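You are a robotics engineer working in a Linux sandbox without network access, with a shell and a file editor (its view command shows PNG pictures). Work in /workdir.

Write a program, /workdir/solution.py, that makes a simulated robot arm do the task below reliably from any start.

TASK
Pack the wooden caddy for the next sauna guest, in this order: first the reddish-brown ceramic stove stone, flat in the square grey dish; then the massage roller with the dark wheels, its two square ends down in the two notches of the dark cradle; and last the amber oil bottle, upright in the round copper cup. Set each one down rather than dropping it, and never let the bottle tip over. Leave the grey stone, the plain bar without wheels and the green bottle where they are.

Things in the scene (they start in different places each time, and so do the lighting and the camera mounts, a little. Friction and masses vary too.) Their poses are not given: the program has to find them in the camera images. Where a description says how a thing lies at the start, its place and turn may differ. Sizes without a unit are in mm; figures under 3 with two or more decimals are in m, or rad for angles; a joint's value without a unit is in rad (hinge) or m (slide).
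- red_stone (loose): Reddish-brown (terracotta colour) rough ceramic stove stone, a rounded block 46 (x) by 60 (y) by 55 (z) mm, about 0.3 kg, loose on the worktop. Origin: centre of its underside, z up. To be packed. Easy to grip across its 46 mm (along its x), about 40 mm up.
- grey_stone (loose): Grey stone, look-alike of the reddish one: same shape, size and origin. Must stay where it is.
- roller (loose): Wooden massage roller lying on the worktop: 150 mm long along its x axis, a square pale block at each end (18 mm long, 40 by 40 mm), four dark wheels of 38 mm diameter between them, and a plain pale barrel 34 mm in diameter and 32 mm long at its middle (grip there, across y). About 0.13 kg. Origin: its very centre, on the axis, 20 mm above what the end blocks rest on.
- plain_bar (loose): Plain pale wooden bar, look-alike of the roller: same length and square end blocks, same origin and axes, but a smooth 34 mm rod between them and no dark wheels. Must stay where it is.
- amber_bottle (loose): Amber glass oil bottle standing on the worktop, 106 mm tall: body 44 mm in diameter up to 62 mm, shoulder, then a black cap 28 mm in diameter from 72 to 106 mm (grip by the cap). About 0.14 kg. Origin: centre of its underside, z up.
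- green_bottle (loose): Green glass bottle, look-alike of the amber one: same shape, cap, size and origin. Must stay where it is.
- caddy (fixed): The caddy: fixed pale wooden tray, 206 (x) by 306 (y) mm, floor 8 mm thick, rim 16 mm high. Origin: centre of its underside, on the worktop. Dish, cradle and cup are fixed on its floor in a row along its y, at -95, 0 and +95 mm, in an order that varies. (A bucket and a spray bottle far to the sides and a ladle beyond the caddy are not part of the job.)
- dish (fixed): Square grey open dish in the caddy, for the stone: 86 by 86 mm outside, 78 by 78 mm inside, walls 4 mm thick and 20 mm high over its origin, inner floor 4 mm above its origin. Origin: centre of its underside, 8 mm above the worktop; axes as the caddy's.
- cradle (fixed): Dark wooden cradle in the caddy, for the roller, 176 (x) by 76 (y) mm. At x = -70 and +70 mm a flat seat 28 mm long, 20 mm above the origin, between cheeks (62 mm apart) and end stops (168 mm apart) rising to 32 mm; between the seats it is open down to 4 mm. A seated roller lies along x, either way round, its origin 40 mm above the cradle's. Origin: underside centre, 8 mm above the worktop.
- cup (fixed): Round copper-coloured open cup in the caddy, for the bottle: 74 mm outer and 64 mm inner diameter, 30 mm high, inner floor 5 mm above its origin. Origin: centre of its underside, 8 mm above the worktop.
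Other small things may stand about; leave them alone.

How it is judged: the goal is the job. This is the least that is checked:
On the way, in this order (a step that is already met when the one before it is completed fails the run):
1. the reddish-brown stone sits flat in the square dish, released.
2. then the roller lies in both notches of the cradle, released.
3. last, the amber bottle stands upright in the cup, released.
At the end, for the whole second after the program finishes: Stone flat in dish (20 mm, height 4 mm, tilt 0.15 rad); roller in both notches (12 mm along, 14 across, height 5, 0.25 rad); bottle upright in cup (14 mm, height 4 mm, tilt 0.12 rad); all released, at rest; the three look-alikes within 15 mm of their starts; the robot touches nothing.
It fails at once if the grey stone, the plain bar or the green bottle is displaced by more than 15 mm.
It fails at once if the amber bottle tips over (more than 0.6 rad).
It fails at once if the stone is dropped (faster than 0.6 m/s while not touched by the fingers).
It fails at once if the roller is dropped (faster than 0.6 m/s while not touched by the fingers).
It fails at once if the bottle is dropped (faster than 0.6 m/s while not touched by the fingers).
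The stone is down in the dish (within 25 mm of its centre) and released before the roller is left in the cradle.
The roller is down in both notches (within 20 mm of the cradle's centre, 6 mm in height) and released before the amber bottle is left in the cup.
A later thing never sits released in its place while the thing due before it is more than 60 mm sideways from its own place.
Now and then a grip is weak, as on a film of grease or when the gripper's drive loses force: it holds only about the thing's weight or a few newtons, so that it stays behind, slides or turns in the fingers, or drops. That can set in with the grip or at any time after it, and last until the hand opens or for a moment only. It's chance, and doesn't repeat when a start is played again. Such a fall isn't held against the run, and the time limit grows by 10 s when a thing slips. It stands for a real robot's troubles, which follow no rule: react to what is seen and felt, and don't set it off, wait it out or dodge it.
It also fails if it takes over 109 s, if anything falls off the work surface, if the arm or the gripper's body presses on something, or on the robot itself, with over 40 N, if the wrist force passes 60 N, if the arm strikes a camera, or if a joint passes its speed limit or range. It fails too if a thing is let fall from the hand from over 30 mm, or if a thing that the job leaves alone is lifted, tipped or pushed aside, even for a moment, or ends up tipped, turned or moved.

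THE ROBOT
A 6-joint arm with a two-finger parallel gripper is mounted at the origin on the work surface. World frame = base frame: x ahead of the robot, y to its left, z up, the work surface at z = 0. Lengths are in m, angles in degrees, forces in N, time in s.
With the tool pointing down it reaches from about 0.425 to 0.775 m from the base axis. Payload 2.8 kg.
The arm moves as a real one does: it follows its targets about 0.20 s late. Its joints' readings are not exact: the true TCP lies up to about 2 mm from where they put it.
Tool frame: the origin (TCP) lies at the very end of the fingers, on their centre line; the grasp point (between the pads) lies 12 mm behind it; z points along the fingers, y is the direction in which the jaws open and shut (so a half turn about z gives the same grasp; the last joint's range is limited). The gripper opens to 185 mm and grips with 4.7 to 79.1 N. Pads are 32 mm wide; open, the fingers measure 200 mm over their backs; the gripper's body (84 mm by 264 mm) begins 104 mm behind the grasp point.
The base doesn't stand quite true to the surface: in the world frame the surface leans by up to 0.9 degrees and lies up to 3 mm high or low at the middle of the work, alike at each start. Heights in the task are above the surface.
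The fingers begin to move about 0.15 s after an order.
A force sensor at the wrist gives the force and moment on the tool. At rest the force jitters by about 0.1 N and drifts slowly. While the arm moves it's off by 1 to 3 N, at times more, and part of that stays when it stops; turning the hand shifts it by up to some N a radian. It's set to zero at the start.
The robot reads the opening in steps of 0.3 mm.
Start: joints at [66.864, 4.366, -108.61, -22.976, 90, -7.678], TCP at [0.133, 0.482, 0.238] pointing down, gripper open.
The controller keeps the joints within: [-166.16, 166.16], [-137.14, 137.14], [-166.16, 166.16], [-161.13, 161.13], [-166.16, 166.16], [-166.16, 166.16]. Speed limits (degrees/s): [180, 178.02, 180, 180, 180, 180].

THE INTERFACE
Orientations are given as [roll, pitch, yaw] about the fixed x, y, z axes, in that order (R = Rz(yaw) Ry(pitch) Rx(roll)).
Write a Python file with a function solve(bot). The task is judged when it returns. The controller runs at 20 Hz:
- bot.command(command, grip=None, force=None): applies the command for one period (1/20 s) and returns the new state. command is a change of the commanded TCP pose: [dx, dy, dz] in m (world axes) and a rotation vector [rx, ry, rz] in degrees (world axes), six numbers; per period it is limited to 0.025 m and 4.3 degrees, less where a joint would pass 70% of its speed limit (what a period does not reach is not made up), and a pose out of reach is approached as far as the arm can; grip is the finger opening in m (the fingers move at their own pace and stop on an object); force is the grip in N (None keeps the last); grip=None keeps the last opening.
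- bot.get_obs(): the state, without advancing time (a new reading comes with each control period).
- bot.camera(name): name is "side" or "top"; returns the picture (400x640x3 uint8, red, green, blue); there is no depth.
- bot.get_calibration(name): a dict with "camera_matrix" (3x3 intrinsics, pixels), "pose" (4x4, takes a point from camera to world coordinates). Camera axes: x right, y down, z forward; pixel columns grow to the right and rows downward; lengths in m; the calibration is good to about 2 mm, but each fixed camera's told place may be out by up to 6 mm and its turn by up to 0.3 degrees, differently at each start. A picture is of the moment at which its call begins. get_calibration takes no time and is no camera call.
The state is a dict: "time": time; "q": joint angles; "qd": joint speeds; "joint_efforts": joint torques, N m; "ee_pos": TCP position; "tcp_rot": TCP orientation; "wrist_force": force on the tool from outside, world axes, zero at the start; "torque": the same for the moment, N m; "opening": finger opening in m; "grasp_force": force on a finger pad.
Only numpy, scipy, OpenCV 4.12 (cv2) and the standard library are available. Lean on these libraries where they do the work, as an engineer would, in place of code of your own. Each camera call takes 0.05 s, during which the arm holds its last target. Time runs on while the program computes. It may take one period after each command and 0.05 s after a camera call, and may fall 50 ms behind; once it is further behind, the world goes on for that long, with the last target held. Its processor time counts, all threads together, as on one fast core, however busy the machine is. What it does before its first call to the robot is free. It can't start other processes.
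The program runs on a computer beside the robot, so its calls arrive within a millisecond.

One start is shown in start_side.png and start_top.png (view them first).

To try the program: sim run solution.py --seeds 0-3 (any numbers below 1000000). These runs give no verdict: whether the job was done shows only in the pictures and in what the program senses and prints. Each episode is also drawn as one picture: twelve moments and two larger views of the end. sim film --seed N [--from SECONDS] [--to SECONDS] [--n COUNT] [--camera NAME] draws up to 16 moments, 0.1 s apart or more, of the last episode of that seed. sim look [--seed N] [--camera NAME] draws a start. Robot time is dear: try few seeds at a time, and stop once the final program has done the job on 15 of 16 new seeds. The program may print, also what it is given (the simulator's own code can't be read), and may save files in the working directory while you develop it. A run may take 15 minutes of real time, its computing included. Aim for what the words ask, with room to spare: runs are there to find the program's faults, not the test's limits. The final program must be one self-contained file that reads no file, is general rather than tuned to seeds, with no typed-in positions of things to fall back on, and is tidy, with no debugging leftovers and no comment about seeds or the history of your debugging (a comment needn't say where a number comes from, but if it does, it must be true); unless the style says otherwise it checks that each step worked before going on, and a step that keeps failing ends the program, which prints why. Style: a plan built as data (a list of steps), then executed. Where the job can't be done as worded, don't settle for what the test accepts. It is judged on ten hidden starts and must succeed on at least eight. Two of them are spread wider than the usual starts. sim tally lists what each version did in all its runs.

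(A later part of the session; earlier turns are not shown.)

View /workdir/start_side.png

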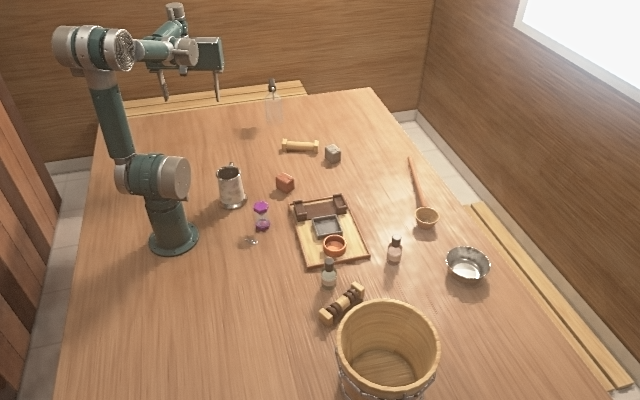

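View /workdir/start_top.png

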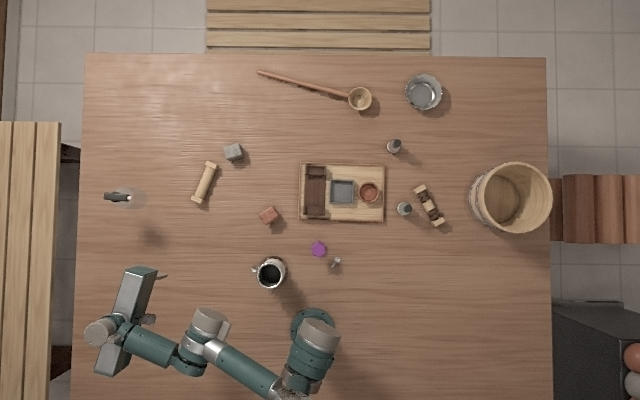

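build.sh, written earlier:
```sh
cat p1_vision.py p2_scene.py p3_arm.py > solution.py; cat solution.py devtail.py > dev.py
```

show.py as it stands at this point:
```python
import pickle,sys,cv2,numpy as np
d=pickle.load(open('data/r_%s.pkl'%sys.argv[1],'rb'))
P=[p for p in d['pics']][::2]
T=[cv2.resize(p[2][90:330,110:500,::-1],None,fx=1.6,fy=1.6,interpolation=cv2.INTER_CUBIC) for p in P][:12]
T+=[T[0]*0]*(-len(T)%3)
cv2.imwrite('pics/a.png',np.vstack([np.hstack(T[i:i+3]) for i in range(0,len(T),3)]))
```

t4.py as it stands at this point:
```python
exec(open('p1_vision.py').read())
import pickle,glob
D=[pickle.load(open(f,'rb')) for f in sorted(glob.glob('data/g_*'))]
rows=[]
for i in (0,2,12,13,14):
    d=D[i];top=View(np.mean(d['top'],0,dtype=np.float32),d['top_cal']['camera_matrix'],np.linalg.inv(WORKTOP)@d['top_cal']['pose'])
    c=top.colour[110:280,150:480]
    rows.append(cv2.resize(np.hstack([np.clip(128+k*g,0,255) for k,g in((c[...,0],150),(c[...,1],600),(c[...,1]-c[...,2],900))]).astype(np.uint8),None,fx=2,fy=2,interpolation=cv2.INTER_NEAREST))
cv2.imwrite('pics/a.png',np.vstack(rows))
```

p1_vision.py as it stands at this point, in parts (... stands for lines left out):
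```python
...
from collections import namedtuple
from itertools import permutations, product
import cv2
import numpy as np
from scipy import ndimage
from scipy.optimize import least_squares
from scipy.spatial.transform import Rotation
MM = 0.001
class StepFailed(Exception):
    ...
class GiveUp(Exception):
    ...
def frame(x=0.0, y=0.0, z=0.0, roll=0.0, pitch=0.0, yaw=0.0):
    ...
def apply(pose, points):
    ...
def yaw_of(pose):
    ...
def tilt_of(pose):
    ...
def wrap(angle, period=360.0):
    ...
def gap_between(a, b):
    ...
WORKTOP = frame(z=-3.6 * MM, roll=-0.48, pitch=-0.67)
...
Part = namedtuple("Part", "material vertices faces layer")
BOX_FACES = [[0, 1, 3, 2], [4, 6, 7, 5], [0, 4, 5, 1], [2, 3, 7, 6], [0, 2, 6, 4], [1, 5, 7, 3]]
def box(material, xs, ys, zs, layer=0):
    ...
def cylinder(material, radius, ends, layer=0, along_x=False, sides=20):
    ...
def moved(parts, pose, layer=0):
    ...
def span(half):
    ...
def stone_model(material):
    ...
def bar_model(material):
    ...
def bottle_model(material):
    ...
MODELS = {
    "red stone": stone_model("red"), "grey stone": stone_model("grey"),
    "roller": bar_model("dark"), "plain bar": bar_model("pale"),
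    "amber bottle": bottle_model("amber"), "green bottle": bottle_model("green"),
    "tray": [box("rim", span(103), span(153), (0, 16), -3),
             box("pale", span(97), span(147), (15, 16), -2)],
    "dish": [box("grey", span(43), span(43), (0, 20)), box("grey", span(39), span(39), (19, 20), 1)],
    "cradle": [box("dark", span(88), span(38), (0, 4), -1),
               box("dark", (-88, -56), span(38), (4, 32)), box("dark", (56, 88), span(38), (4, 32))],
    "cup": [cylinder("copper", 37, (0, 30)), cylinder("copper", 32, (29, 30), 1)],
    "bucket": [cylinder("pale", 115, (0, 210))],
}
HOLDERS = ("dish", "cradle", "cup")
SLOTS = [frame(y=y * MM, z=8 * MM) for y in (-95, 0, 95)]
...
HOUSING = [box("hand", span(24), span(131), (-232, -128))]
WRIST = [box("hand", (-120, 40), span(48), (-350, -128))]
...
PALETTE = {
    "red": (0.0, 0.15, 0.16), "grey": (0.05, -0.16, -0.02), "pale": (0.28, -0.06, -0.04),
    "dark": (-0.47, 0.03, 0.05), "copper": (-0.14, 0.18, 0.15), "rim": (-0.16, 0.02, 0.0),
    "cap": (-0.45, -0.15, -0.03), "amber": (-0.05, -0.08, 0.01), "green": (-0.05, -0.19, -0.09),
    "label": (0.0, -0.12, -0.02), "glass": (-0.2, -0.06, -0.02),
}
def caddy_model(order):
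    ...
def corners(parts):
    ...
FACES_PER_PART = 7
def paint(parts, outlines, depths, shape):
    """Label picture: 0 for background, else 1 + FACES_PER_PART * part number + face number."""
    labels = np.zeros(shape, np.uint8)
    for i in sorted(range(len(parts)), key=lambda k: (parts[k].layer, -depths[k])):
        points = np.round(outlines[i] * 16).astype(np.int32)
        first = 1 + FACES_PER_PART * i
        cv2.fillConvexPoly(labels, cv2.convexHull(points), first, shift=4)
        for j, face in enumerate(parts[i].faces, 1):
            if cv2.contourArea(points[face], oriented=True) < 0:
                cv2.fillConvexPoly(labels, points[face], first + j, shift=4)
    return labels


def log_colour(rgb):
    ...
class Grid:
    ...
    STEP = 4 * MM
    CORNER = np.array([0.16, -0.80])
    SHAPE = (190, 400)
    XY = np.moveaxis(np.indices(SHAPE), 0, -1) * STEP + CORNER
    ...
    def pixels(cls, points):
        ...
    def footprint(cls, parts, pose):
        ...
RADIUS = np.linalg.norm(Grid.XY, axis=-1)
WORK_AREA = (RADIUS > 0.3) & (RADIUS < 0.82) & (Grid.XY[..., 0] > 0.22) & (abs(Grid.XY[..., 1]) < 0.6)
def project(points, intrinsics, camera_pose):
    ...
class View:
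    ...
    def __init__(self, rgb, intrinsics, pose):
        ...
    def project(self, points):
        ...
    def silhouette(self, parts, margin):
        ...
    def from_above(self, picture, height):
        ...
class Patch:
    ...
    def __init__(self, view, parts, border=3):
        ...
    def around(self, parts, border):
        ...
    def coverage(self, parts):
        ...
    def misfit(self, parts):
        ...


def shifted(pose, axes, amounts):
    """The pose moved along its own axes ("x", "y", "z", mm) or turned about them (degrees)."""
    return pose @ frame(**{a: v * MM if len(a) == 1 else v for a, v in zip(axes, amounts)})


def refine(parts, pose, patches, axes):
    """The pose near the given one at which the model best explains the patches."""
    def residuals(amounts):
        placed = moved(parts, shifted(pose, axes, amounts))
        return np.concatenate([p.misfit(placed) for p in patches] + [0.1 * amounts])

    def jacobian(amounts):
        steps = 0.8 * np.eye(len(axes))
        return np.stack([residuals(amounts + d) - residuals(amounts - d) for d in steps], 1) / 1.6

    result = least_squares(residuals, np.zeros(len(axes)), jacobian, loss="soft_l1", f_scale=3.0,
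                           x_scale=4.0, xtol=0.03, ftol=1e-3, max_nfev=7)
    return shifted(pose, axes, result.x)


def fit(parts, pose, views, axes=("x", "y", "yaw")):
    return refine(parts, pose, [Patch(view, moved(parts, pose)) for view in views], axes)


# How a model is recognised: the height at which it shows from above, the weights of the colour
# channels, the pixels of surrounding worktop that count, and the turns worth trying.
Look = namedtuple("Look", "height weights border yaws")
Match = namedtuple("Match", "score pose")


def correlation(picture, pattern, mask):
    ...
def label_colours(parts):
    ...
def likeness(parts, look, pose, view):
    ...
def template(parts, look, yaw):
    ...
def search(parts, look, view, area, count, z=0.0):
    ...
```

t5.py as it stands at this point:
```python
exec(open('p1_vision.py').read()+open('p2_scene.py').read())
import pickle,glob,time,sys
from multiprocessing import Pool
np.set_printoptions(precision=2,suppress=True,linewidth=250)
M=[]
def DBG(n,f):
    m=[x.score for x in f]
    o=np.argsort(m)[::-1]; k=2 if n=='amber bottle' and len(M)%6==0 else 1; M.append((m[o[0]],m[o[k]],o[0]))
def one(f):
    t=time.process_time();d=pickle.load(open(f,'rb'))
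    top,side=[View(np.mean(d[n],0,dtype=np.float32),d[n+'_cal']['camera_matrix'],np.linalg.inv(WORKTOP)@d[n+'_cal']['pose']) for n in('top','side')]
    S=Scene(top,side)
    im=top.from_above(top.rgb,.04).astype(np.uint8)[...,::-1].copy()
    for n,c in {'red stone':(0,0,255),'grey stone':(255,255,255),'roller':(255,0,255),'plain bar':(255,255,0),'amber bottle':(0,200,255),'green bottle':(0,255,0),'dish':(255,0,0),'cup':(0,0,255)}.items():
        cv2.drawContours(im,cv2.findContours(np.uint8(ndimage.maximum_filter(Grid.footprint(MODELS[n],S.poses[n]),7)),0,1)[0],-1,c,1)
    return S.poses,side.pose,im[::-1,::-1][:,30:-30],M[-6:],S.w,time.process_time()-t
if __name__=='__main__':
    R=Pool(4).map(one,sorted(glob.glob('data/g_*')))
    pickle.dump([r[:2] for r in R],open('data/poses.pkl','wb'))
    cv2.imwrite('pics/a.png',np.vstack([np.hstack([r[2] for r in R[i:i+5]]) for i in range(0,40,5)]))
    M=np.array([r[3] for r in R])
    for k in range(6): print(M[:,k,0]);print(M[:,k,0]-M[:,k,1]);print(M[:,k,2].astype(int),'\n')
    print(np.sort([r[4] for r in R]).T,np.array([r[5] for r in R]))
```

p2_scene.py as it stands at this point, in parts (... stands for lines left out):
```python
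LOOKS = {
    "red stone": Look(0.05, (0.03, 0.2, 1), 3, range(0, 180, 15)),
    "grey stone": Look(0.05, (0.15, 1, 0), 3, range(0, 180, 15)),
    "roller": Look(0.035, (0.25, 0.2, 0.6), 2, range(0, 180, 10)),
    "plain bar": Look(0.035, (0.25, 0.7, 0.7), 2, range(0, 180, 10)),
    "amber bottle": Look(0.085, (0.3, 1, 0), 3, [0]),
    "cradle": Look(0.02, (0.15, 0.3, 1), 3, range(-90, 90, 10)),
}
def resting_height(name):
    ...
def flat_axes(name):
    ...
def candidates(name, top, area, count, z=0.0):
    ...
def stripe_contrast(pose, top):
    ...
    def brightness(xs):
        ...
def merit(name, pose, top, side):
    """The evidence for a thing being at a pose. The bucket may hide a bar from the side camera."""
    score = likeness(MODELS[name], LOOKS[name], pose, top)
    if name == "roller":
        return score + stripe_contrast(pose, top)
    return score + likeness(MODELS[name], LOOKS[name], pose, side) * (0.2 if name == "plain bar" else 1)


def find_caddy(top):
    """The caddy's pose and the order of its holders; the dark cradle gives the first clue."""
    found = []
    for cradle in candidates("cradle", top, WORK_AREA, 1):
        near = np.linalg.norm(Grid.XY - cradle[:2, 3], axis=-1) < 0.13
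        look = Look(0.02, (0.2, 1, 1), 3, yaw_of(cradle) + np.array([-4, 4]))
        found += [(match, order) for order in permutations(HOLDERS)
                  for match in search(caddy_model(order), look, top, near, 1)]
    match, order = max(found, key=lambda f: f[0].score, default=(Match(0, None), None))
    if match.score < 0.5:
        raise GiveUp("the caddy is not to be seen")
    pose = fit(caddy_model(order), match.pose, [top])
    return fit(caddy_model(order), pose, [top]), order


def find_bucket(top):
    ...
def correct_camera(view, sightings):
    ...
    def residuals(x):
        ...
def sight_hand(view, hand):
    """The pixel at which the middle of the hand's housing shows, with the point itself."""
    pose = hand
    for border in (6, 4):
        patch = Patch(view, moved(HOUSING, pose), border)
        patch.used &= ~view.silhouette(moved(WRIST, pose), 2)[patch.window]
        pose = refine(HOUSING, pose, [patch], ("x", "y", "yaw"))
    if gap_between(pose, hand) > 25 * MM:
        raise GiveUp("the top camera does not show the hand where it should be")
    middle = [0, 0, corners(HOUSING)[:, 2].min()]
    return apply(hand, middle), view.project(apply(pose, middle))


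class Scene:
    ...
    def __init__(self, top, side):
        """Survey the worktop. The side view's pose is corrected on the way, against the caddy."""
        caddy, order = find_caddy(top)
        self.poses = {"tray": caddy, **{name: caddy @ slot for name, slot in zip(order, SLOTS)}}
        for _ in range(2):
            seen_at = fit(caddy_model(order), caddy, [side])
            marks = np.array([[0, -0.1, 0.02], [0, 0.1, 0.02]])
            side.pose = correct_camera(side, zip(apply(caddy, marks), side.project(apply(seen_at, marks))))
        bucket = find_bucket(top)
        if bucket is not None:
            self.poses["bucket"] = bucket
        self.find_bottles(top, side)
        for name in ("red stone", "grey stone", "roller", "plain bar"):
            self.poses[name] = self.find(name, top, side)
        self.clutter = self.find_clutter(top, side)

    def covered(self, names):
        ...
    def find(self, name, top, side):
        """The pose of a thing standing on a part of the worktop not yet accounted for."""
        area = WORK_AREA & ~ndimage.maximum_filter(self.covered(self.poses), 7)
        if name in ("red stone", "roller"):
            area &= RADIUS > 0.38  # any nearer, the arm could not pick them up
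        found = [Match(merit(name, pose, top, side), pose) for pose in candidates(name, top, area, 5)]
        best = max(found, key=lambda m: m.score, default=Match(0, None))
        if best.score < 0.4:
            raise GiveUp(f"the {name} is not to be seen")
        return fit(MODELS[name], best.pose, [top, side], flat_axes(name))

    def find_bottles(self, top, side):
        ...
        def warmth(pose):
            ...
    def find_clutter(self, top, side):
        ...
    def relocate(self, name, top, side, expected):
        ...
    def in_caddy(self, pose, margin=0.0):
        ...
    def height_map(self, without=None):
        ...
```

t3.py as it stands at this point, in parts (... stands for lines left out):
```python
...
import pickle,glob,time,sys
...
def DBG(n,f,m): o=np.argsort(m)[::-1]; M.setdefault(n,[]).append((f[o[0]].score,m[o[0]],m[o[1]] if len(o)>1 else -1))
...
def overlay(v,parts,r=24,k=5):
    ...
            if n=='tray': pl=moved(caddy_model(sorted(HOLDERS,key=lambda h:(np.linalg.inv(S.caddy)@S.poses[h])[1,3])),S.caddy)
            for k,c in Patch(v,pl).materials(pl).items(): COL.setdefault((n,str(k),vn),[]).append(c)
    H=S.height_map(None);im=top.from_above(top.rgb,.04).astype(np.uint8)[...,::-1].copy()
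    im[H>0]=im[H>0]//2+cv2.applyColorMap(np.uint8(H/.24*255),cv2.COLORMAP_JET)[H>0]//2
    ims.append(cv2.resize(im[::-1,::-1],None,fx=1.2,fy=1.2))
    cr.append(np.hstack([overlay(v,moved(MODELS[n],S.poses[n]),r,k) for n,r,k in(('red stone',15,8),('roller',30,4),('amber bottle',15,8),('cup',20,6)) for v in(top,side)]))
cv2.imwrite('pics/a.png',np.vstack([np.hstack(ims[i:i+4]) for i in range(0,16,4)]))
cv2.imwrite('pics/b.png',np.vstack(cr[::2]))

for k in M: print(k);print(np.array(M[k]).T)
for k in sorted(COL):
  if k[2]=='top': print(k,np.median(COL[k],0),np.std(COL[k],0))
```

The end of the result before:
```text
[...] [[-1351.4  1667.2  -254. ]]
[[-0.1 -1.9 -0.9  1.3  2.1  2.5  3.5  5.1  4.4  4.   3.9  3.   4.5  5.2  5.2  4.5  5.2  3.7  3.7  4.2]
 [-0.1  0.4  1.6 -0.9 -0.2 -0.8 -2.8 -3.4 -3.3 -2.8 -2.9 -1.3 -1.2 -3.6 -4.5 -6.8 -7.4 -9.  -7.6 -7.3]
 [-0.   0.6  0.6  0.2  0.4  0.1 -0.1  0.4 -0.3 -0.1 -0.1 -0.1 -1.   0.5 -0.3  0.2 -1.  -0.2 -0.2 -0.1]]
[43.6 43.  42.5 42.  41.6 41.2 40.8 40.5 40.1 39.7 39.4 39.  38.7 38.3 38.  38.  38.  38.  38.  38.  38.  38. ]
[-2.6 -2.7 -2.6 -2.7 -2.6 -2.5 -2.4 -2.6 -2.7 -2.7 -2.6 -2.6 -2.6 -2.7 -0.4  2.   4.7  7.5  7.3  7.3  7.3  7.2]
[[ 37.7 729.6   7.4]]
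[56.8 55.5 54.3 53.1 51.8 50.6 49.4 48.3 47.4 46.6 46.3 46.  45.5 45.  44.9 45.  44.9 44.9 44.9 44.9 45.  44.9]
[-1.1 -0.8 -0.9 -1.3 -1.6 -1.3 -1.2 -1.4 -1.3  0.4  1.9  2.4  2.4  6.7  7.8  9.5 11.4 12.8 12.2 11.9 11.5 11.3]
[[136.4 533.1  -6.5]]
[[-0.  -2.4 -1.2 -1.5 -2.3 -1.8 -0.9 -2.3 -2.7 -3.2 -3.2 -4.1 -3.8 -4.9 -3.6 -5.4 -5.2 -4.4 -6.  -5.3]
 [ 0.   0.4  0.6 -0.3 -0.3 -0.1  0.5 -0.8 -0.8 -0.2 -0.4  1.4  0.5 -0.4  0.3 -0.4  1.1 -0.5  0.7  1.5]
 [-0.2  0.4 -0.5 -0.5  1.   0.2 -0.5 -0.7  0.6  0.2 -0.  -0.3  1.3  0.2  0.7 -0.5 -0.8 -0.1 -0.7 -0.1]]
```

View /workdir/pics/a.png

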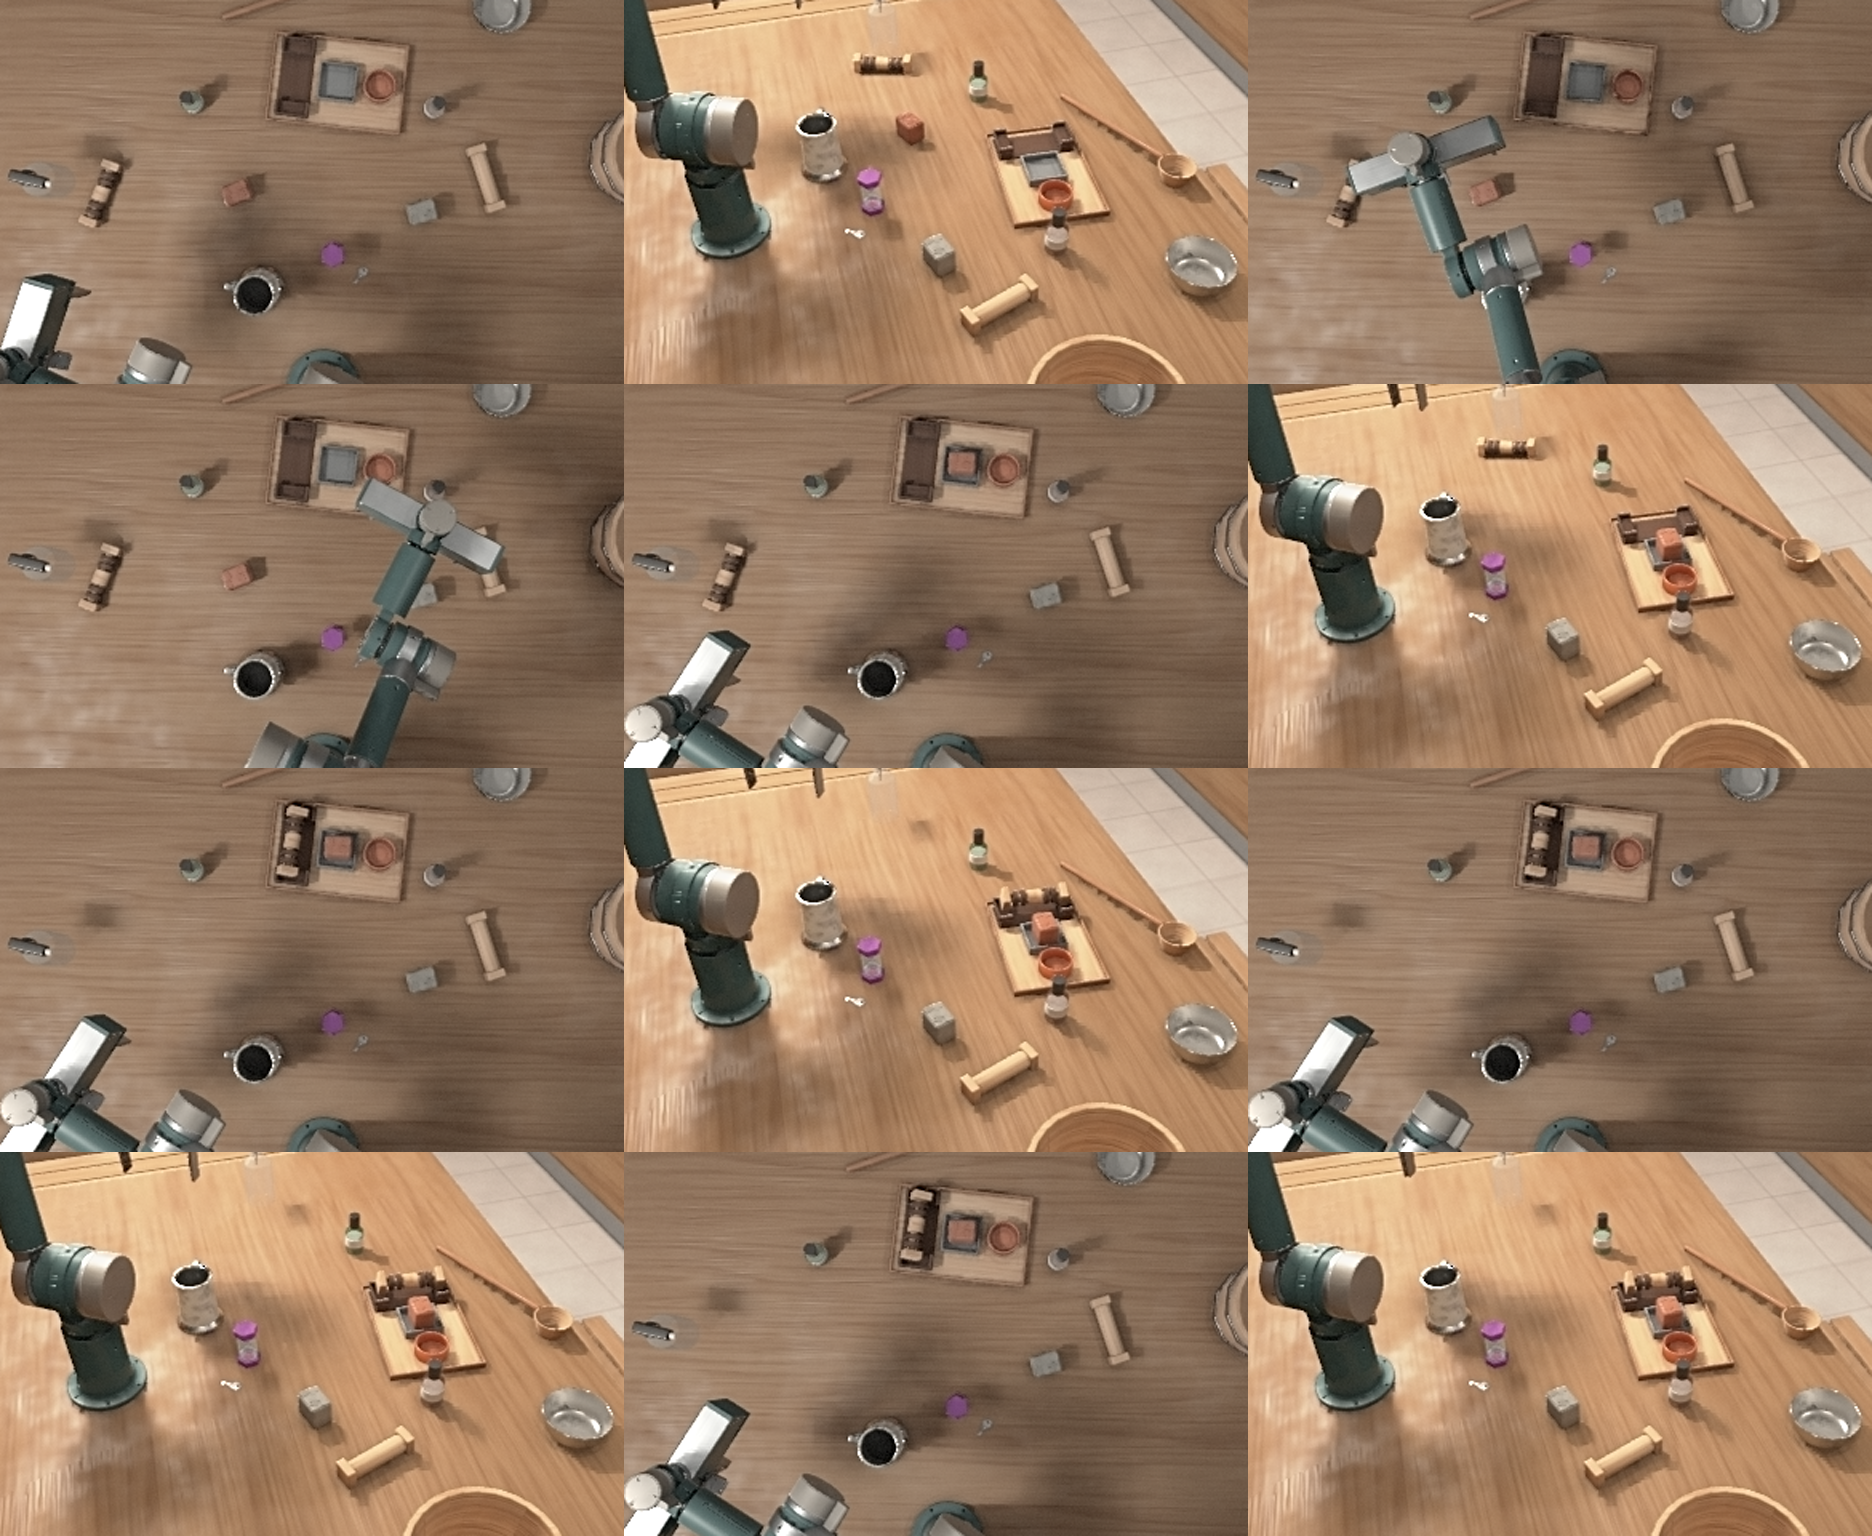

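```bash
cd /workdir; cat > ov.py <<'E'
exec(open('solution.py').read())
import pickle,sys
np.set_printoptions(precision=1,suppress=True,linewidth=200)
def overlay(v,parts,r,k,c=None,col=(0,255,0)):
    c=(v.project(corners(parts)).mean(0)).astype(int)-r
    im=cv2.resize(v.rgb[c[1]:c[1]+2*r,c[0]:c[0]+2*r,::-1],None,fx=k,fy=k,interpolation=cv2.INTER_CUBIC).clip(0,255).astype(np.uint8)
    for p in parts:
        for q in cv2.convexHull(np.float32((v.project(p.vertices)-c+.5)*k-.5))[:,0]: cv2.circle(im,tuple(np.int32(q*16)),24,col,-1,cv2.LINE_AA,4)
    return im
def load(tag):
    d=pickle.load(open('data/r_%s.pkl'%tag,'rb'));P=d['pics']
    return d,[View(np.mean([P[i][2],P[i+1][2]],0,dtype=np.float32),*d['cams'][P[i][0]]) for i in range(0,len(P),2)]
if __name__=='__main__':
  rows=[]
  for tag in sys.argv[1:]:
    d,V=load(tag);ps=d['poses'];cad=[p for n in('tray',)+HOLDERS for p in moved(MODELS[n],ps[n])]
    H=[]
    for v,s in zip(V[2:4],CALIBRATION_STANCES): H.append(overlay(v,moved(HOUSING,tool_frame(s)),60,4))
    rows.append(np.hstack(H+[overlay(V[0],cad,48,5),overlay(V[1],cad,48,5)]))
    rows.append(np.hstack([overlay(v,moved(MODELS['roller'],ps['cradle']@frame(z=.04))+moved(MODELS['red stone'],ps['dish']@frame(z=.004)),40,6) for v in V[4:8]]))
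  cv2.imwrite('pics/a.png',np.vstack(rows))
E
python3 ov.py 718323352 944306554; python3 - <<'E'
import pickle,numpy as np
np.set_printoptions(precision=1,suppress=True,linewidth=250)
L=pickle.load(open('data/r_718323352.pkl','rb'))['log']
l=[o for s,o in L if s==('set_down','roller')][-26:]
print(np.array([o['wrist_force'] for o in l]).T);print(np.array([o['opening']*1e3 for o in l]))
E
```

View /workdir/pics/a.png

```text
[[-0.6 -1.1 -0.9 -1.1 -0.9 -1.4 -2.2 -1.8 -1.6 -1.  -0.5 -0.2  0.   0.1  0.7 -0.4 -0.8 -1.4 -1.9 -2.2 -5.6 -4.4 -4.3 -3.3 -3.  -2.9]
 [ 0.1  0.5  0.2  0.1  0.1 -0.9 -0.5 -1.2 -2.2 -2.5 -1.9 -2.2 -1.7 -1.2 -3.5 -4.3 -4.5 -5.1 -6.  -5.9 -6.  -4.6 -2.4 -1.5 -1.1 -0.8]
 [-1.5 -1.4 -1.1 -1.4 -1.1  2.4  4.5  5.6  6.3  5.9  5.5  5.5  4.8  4.   5.8  7.1  7.5  7.7  8.3  8.7 13.  12.6 11.9 11.  10.7 10.4]]
[150.7 150.7 150.7 150.7 150.7 150.7 150.7 150.7 150.7 150.7 150.7 150.7 150.7 150.7 150.7 150.7 150.7 150.7 150.7 150.7 150.7 150.7 150.7 150.7 150.7 150.7]
```

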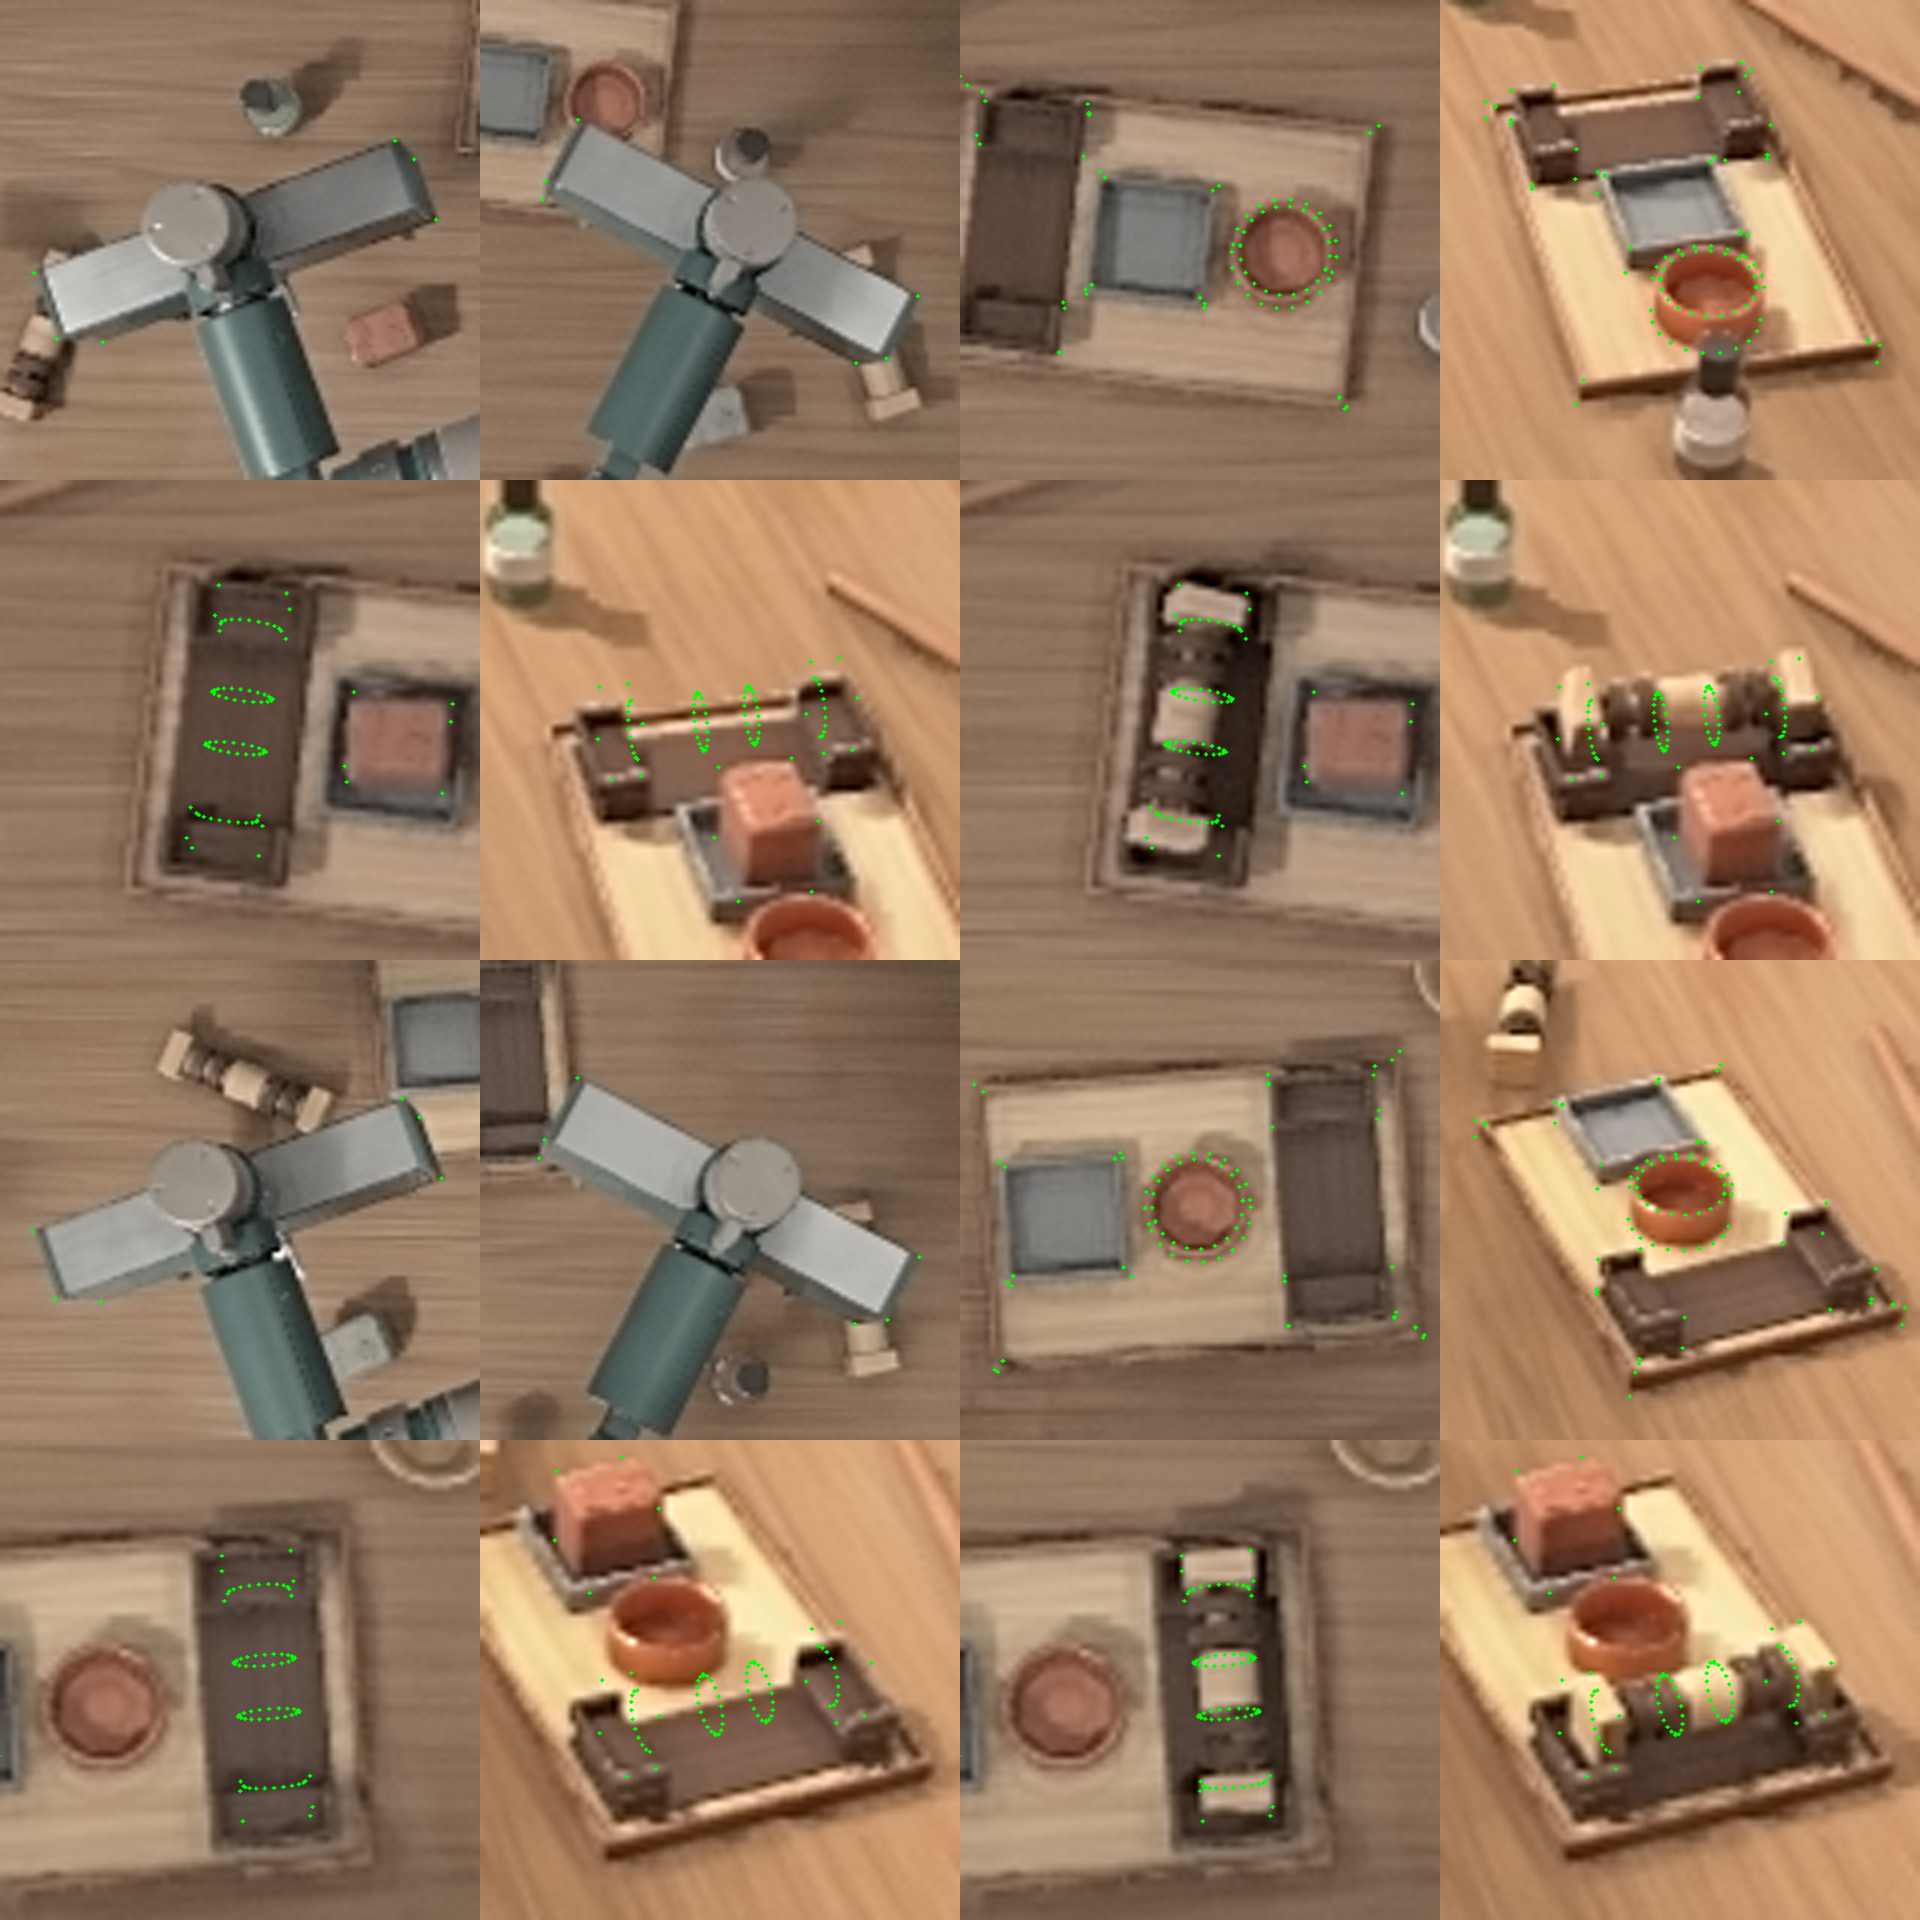

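```bash
cd /workdir; cat > t7.py <<'E'
from ov import *
import glob
d,V=load('718323352');top,side=V[:2]
a=candidates('roller',top,WORK_AREA&(Grid.XY[...,1]>.4)&(Grid.XY[...,0]>.35),1)[0];M=MODELS['roller']
ims=[]
for vs in([top],[side],[top,side]):
    p=fit(M,a,vs);print(a[:2,3]*1e3,p[:3,3]*1e3,yaw_of(p));ims.append(np.vstack([overlay(v,moved(M[:2]+M[4:],p),26,10) for v in(top,side)]))
cv2.imwrite('pics/a.png',np.hstack(ims))
E
python3 t7.py
```

View /workdir/pics/a.png

```text
[412. 484.] [413.8 489.6  20. ] 164.43183096051266
[412. 484.] [414.7 482.5  20. ] 166.05838090652531
[412. 484.] [413.9 486.8  20. ] 164.38677379017008
```

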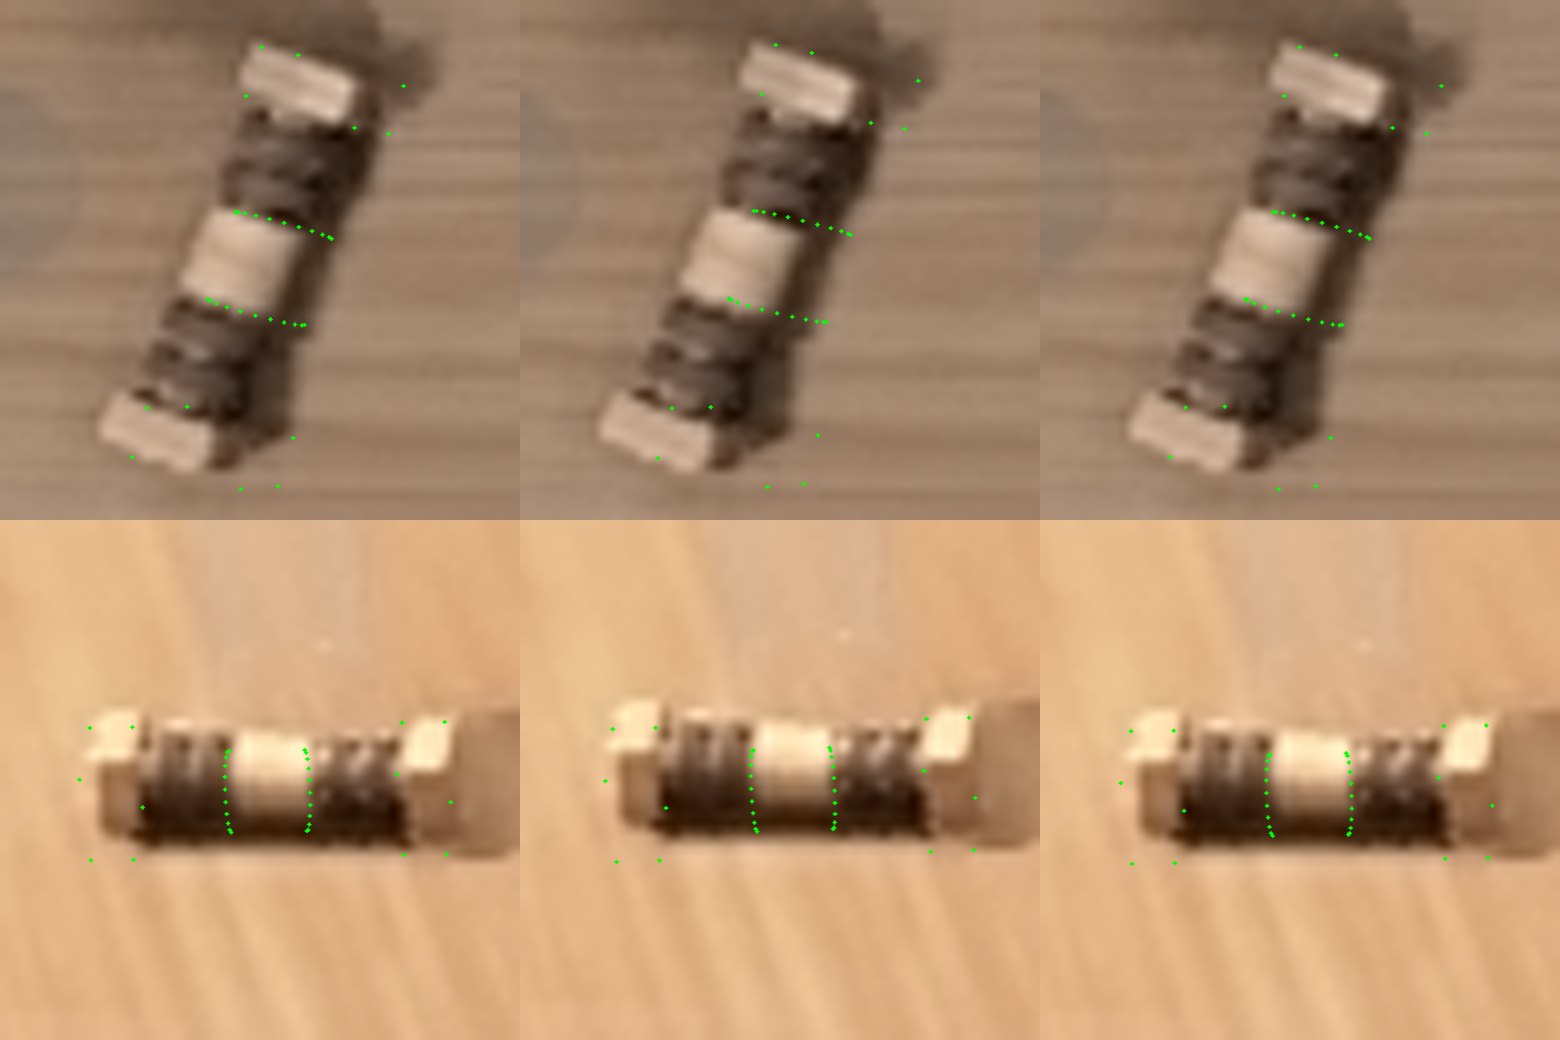

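```bash
cd /workdir; python3 - <<'E'
s=open('p1_vision.py').read()
a=s.index('def refine(');b=s.index('# How a model is rec')
s=s[:a]+'''def minimise(residuals, start, rounds):
    """Robust least squares for parameters of the scale of a millimetre or a degree."""
    def jacobian(x):
        return np.stack([residuals(x + d) - residuals(x - d) for d in 0.8 * np.eye(len(x))], 1) / 1.6
    return start + least_squares(lambda d: residuals(start + d), np.zeros(len(start)), lambda d: jacobian(start + d),
                                 loss="soft_l1", f_scale=3.0, x_scale=4.0, xtol=0.02, ftol=1e-3, max_nfev=rounds).x


def refine(parts, pose, patches, axes=("x", "y", "yaw")):
    """The pose near the given one at which the model best explains the patches."""
    def residuals(amounts):
        placed = moved(parts, shifted(pose, axes, amounts))
        return np.concatenate([p.misfit(placed) for p in patches])
    return shifted(pose, axes, minimise(residuals, np.zeros(len(axes)), 7))


def with_shadow(parts, slope):
    """The parts and the shadow that they cast, `slope` (x, y) times their height away."""
    floor = corners(parts)[:, 2].min()
    cast = [p.vertices + np.outer(p.vertices[:, 2] - floor, np.r_[slope, -1]) for p in parts]
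    return parts + [Part("shadow", vertices, [], -9) for vertices in cast]


def fit(parts, pose, views, axes):
    """Like refine, for a small thing: its shadow is fitted too, or it would be taken for the thing."""
    patches = [Patch(view, moved(parts, pose), border=5) for view in views]

    def residuals(x):
        placed = with_shadow(moved(parts, shifted(pose, axes, x[2:])), x[:2] / 20)
        return np.concatenate([p.misfit(placed) for p in patches] + [0.1 * x])

    lights = [np.r_[14 * np.cos(a), 14 * np.sin(a), np.zeros(len(axes))] for a in np.radians(range(0, 360, 30))]
    start = min(lights, key=lambda x: np.sum(abs(residuals(x))))
    x=minimise(residuals, start, 10);LIGHT.append(x[:2]/20)
    return shifted(pose, axes, x[2:])
LIGHT=[]

'''+s[b:]
s=s.replace("        first = 1 + FACES_PER_PART * i\n","        first = 255 if parts[i].material == \"shadow\" else 1 + FACES_PER_PART * i\n").replace('''"""Label picture: 0 for background, else 1 + FACES_PER_PART * part number + face number."""''','''"""Label picture: 0 for background, 255 for shadow, and a number for each face of each part."""''')
open('p1_vision.py','w').write(s)
s=open('p2_scene.py').read()
s=s.replace('''    pose = fit(caddy_model(order), match.pose, [top])
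    return fit(caddy_model(order), pose, [top]), order
''','''    return fit_caddy(order, fit_caddy(order, match.pose, top), top), order
''').replace("def find_caddy(",'''def fit_caddy(order, pose, view):
    parts = caddy_model(order)
    return refine(parts, pose, [Patch(view, moved(parts, pose))])


def find_caddy(''').replace("fit(caddy_model(order), caddy, [side])","fit_caddy(order, caddy, side)").replace('[patch], ("x", "y", "yaw"))','[patch])')
s=s.replace("        return fit(MODELS[name], best.pose, [top, side], flat_axes(name))\n","        return best.pose\n")
s=s.replace("        self.clutter = self","        for name in (\"red stone\", \"roller\", \"amber bottle\"):\n            self.poses[name] = fit(MODELS[name], self.poses[name], [top, side], flat_axes(name))\n        self.clutter = self")
open('p2_scene.py','w').write(s)
E
sh build.sh; python3 t7.py 2>&1 | tail -1; sed -i 's/fit(M,a,vs)/fit(M,a,vs,flat_axes("roller"))/' t7.py; python3 t7.py
cat > t8.py <<'E'
from ov import *
import glob,time
from multiprocessing import Pool
np.set_printoptions(precision=1,suppress=True,linewidth=250)
P=pickle.load(open('data/poses.pkl','rb'));F=sorted(glob.glob('data/g_*'))
def one(i):
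    d=pickle.load(open(F[i],'rb'));poses,sp=P[i]
    top=View(np.mean(d['top'][:2],0,dtype=np.float32),d['top_cal']['camera_matrix'],np.linalg.inv(WORKTOP)@d['top_cal']['pose'])
    side=View(np.mean(d['side'][:2],0,dtype=np.float32),d['side_cal']['camera_matrix'],sp)
    out=[];ims=[]
    for n,r,k in(('red stone',12,8),('roller',24,4),('amber bottle',16,6)):
        c=candidates(n,top,np.linalg.norm(Grid.XY-poses[n][:2,3],axis=-1)<.03,1)[0]
        a,b,j=[fit(MODELS[n],c,v,flat_axes(n)) for v in([top],[side],[top,side])]
        f=lambda p:np.r_[(np.linalg.inv(j)@p)[:2,3]*1e3,yaw_of(np.linalg.inv(j)@p)]
        out.append(np.r_[f(a),f(b),f(poses[n]),LIGHT[-1]])
        M=MODELS[n];M=M[:2] if n=='roller' else M[1::2] if 'bottle' in n else M
        ims+=[overlay(v,moved(M,j),r,k) for v in(top,side)]
    return out,np.hstack(ims)
if __name__=='__main__':
    R=Pool(4).map(one,range(40));O=np.array([r[0] for r in R])
    for k in range(3): print('rms',np.sqrt(np.mean(O[:,k,:9]**2,0)),'max',abs(O[:,k,:9]).max(0),abs(O[:,k,:9]).argmax(0))
    print(O[:,:,9:].reshape(40,6).T)
    cv2.imwrite('pics/b.png',np.vstack([R[i][1] for i in(0,2,5,9,13,22,26,29,35)]))
E
OPENBLAS_NUM_THREADS=1 OPENCV_FOR_THREADS_NUM=1 python3 t8.py
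```

View /workdir/pics/b.png

```text
TypeError: fit() missing 1 required positional argument: 'axes'
[412. 484.] [416.5 497.6  20. ] 160.4982839844195
[412. 484.] [417.9 493.8  20. ] 162.18041697346328
[412. 484.] [417.1 496.4  20. ] 161.16945328527592
rms [1.4 1.6 2.3 2.7 2.6 3.3 0.4 0.5 1.1] max [ 2.9  5.4  9.   7.1 10.1 16.   1.2  2.   3. ] [16 20 13 26 35  5 19 13 21]
rms [1.5 1.2 0.8 2.3 2.1 0.8 0.2 1.6 0.9] max [6.3 3.6 3.3 8.8 8.2 3.8 0.8 8.6 4.1] [16 25 28 29 33 33 33  0  0]
rms [1.6 1.9 0.  0.7 2.1 0.  0.3 0.7 0. ] max [6.5 3.8 0.  2.  7.3 0.  0.9 3.2 0. ] [24 27  0 14 14  0 31  8  0]
[[-0.9  0.3 -0.1 -0.3  0.8  0.1  0.7 -0.6  0.7  0.1  0.6  0.6 -0.1  0.  -0.4 -0.3  0.8 -0.7  0.4  0.4 -0.1  0.5  0.  -0.4 -0.4  0.5 -0.4  0.6 -0.4 -0.1  0.  -1.   0.5  0.4  0.5 -0.4 -0.9 -0.4 -0.6 -0.3]
 [-1.3 -0.4 -0.4 -0.6  0.   0.5 -0.5 -0.1  0.4 -0.4  0.4  0.5  0.8  0.6  0.3  0.6  0.4  0.5 -0.3  0.6 -0.2  1.  -0.4 -0.1 -0.5  0.5  0.1  0.3 -0.2 -0.4 -0.6  0.1 -0.4 -0.6  0.3  0.7  0.3 -0.5 -0.1 -0.4]
 [ 0.7  0.5  0.3 -1.8  0.8 -0.3  0.7 -0.9  0.3  0.1  0.2  0.6 -0.1 -0.1 -0.6 -0.4 -0.9  0.3  0.6  0.3 -0.5  0.3  0.1  0.2  0.7 -1.3 -0.7  0.5 -0.6 -0.5  0.6 -0.7  0.3  0.4  0.5  0.3  0.4 -0.5 -1.1  1. ]
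 [-0.5 -0.3  0.5  0.6 -0.1  0.5 -0.3 -0.6  0.4 -0.5 -0.2  0.4  0.7 -0.6  0.6  0.3 -0.1 -0.4 -0.3  0.6 -0.1  0.3 -0.3  0.2  0.   2.2  0.2  0.3 -0.4 -0.6  0.3  0.  -0.2 -0.5 -0.1 -0.6  0.4 -0.1 -0.7  0.4]
 [ 0.6 -1.  -0.2 -0.5 -0.2  0.1  0.4 -1.   0.5  0.3 -1.3  0.4 -1.3 -0.  -0.5 -0.5 -0.2  0.4  0.4  0.4 -0.3 -0.8  0.1  0.9 -0.3  0.4 -0.4  0.7 -0.4  0.1  0.5 -0.4  0.3  0.5  0.5 -0.9  0.7 -0.5 -0.5 -0.3]
 [ 0.4 -1.7 -0.6  0.8  0.8 -0.4 -0.  -0.   0.4 -0.5  0.2  0.1  0.4 -0.8  0.5  0.4  0.5 -0.3 -0.1  0.4 -0.3  1.1 -0.4 -0.2  0.4  0.7 -0.2  0.8 -0.3 -0.5 -0.1 -0.  -0.5 -0.7  0.1  0.5  0.5 -0.2 -0.3 -0.3]]
```

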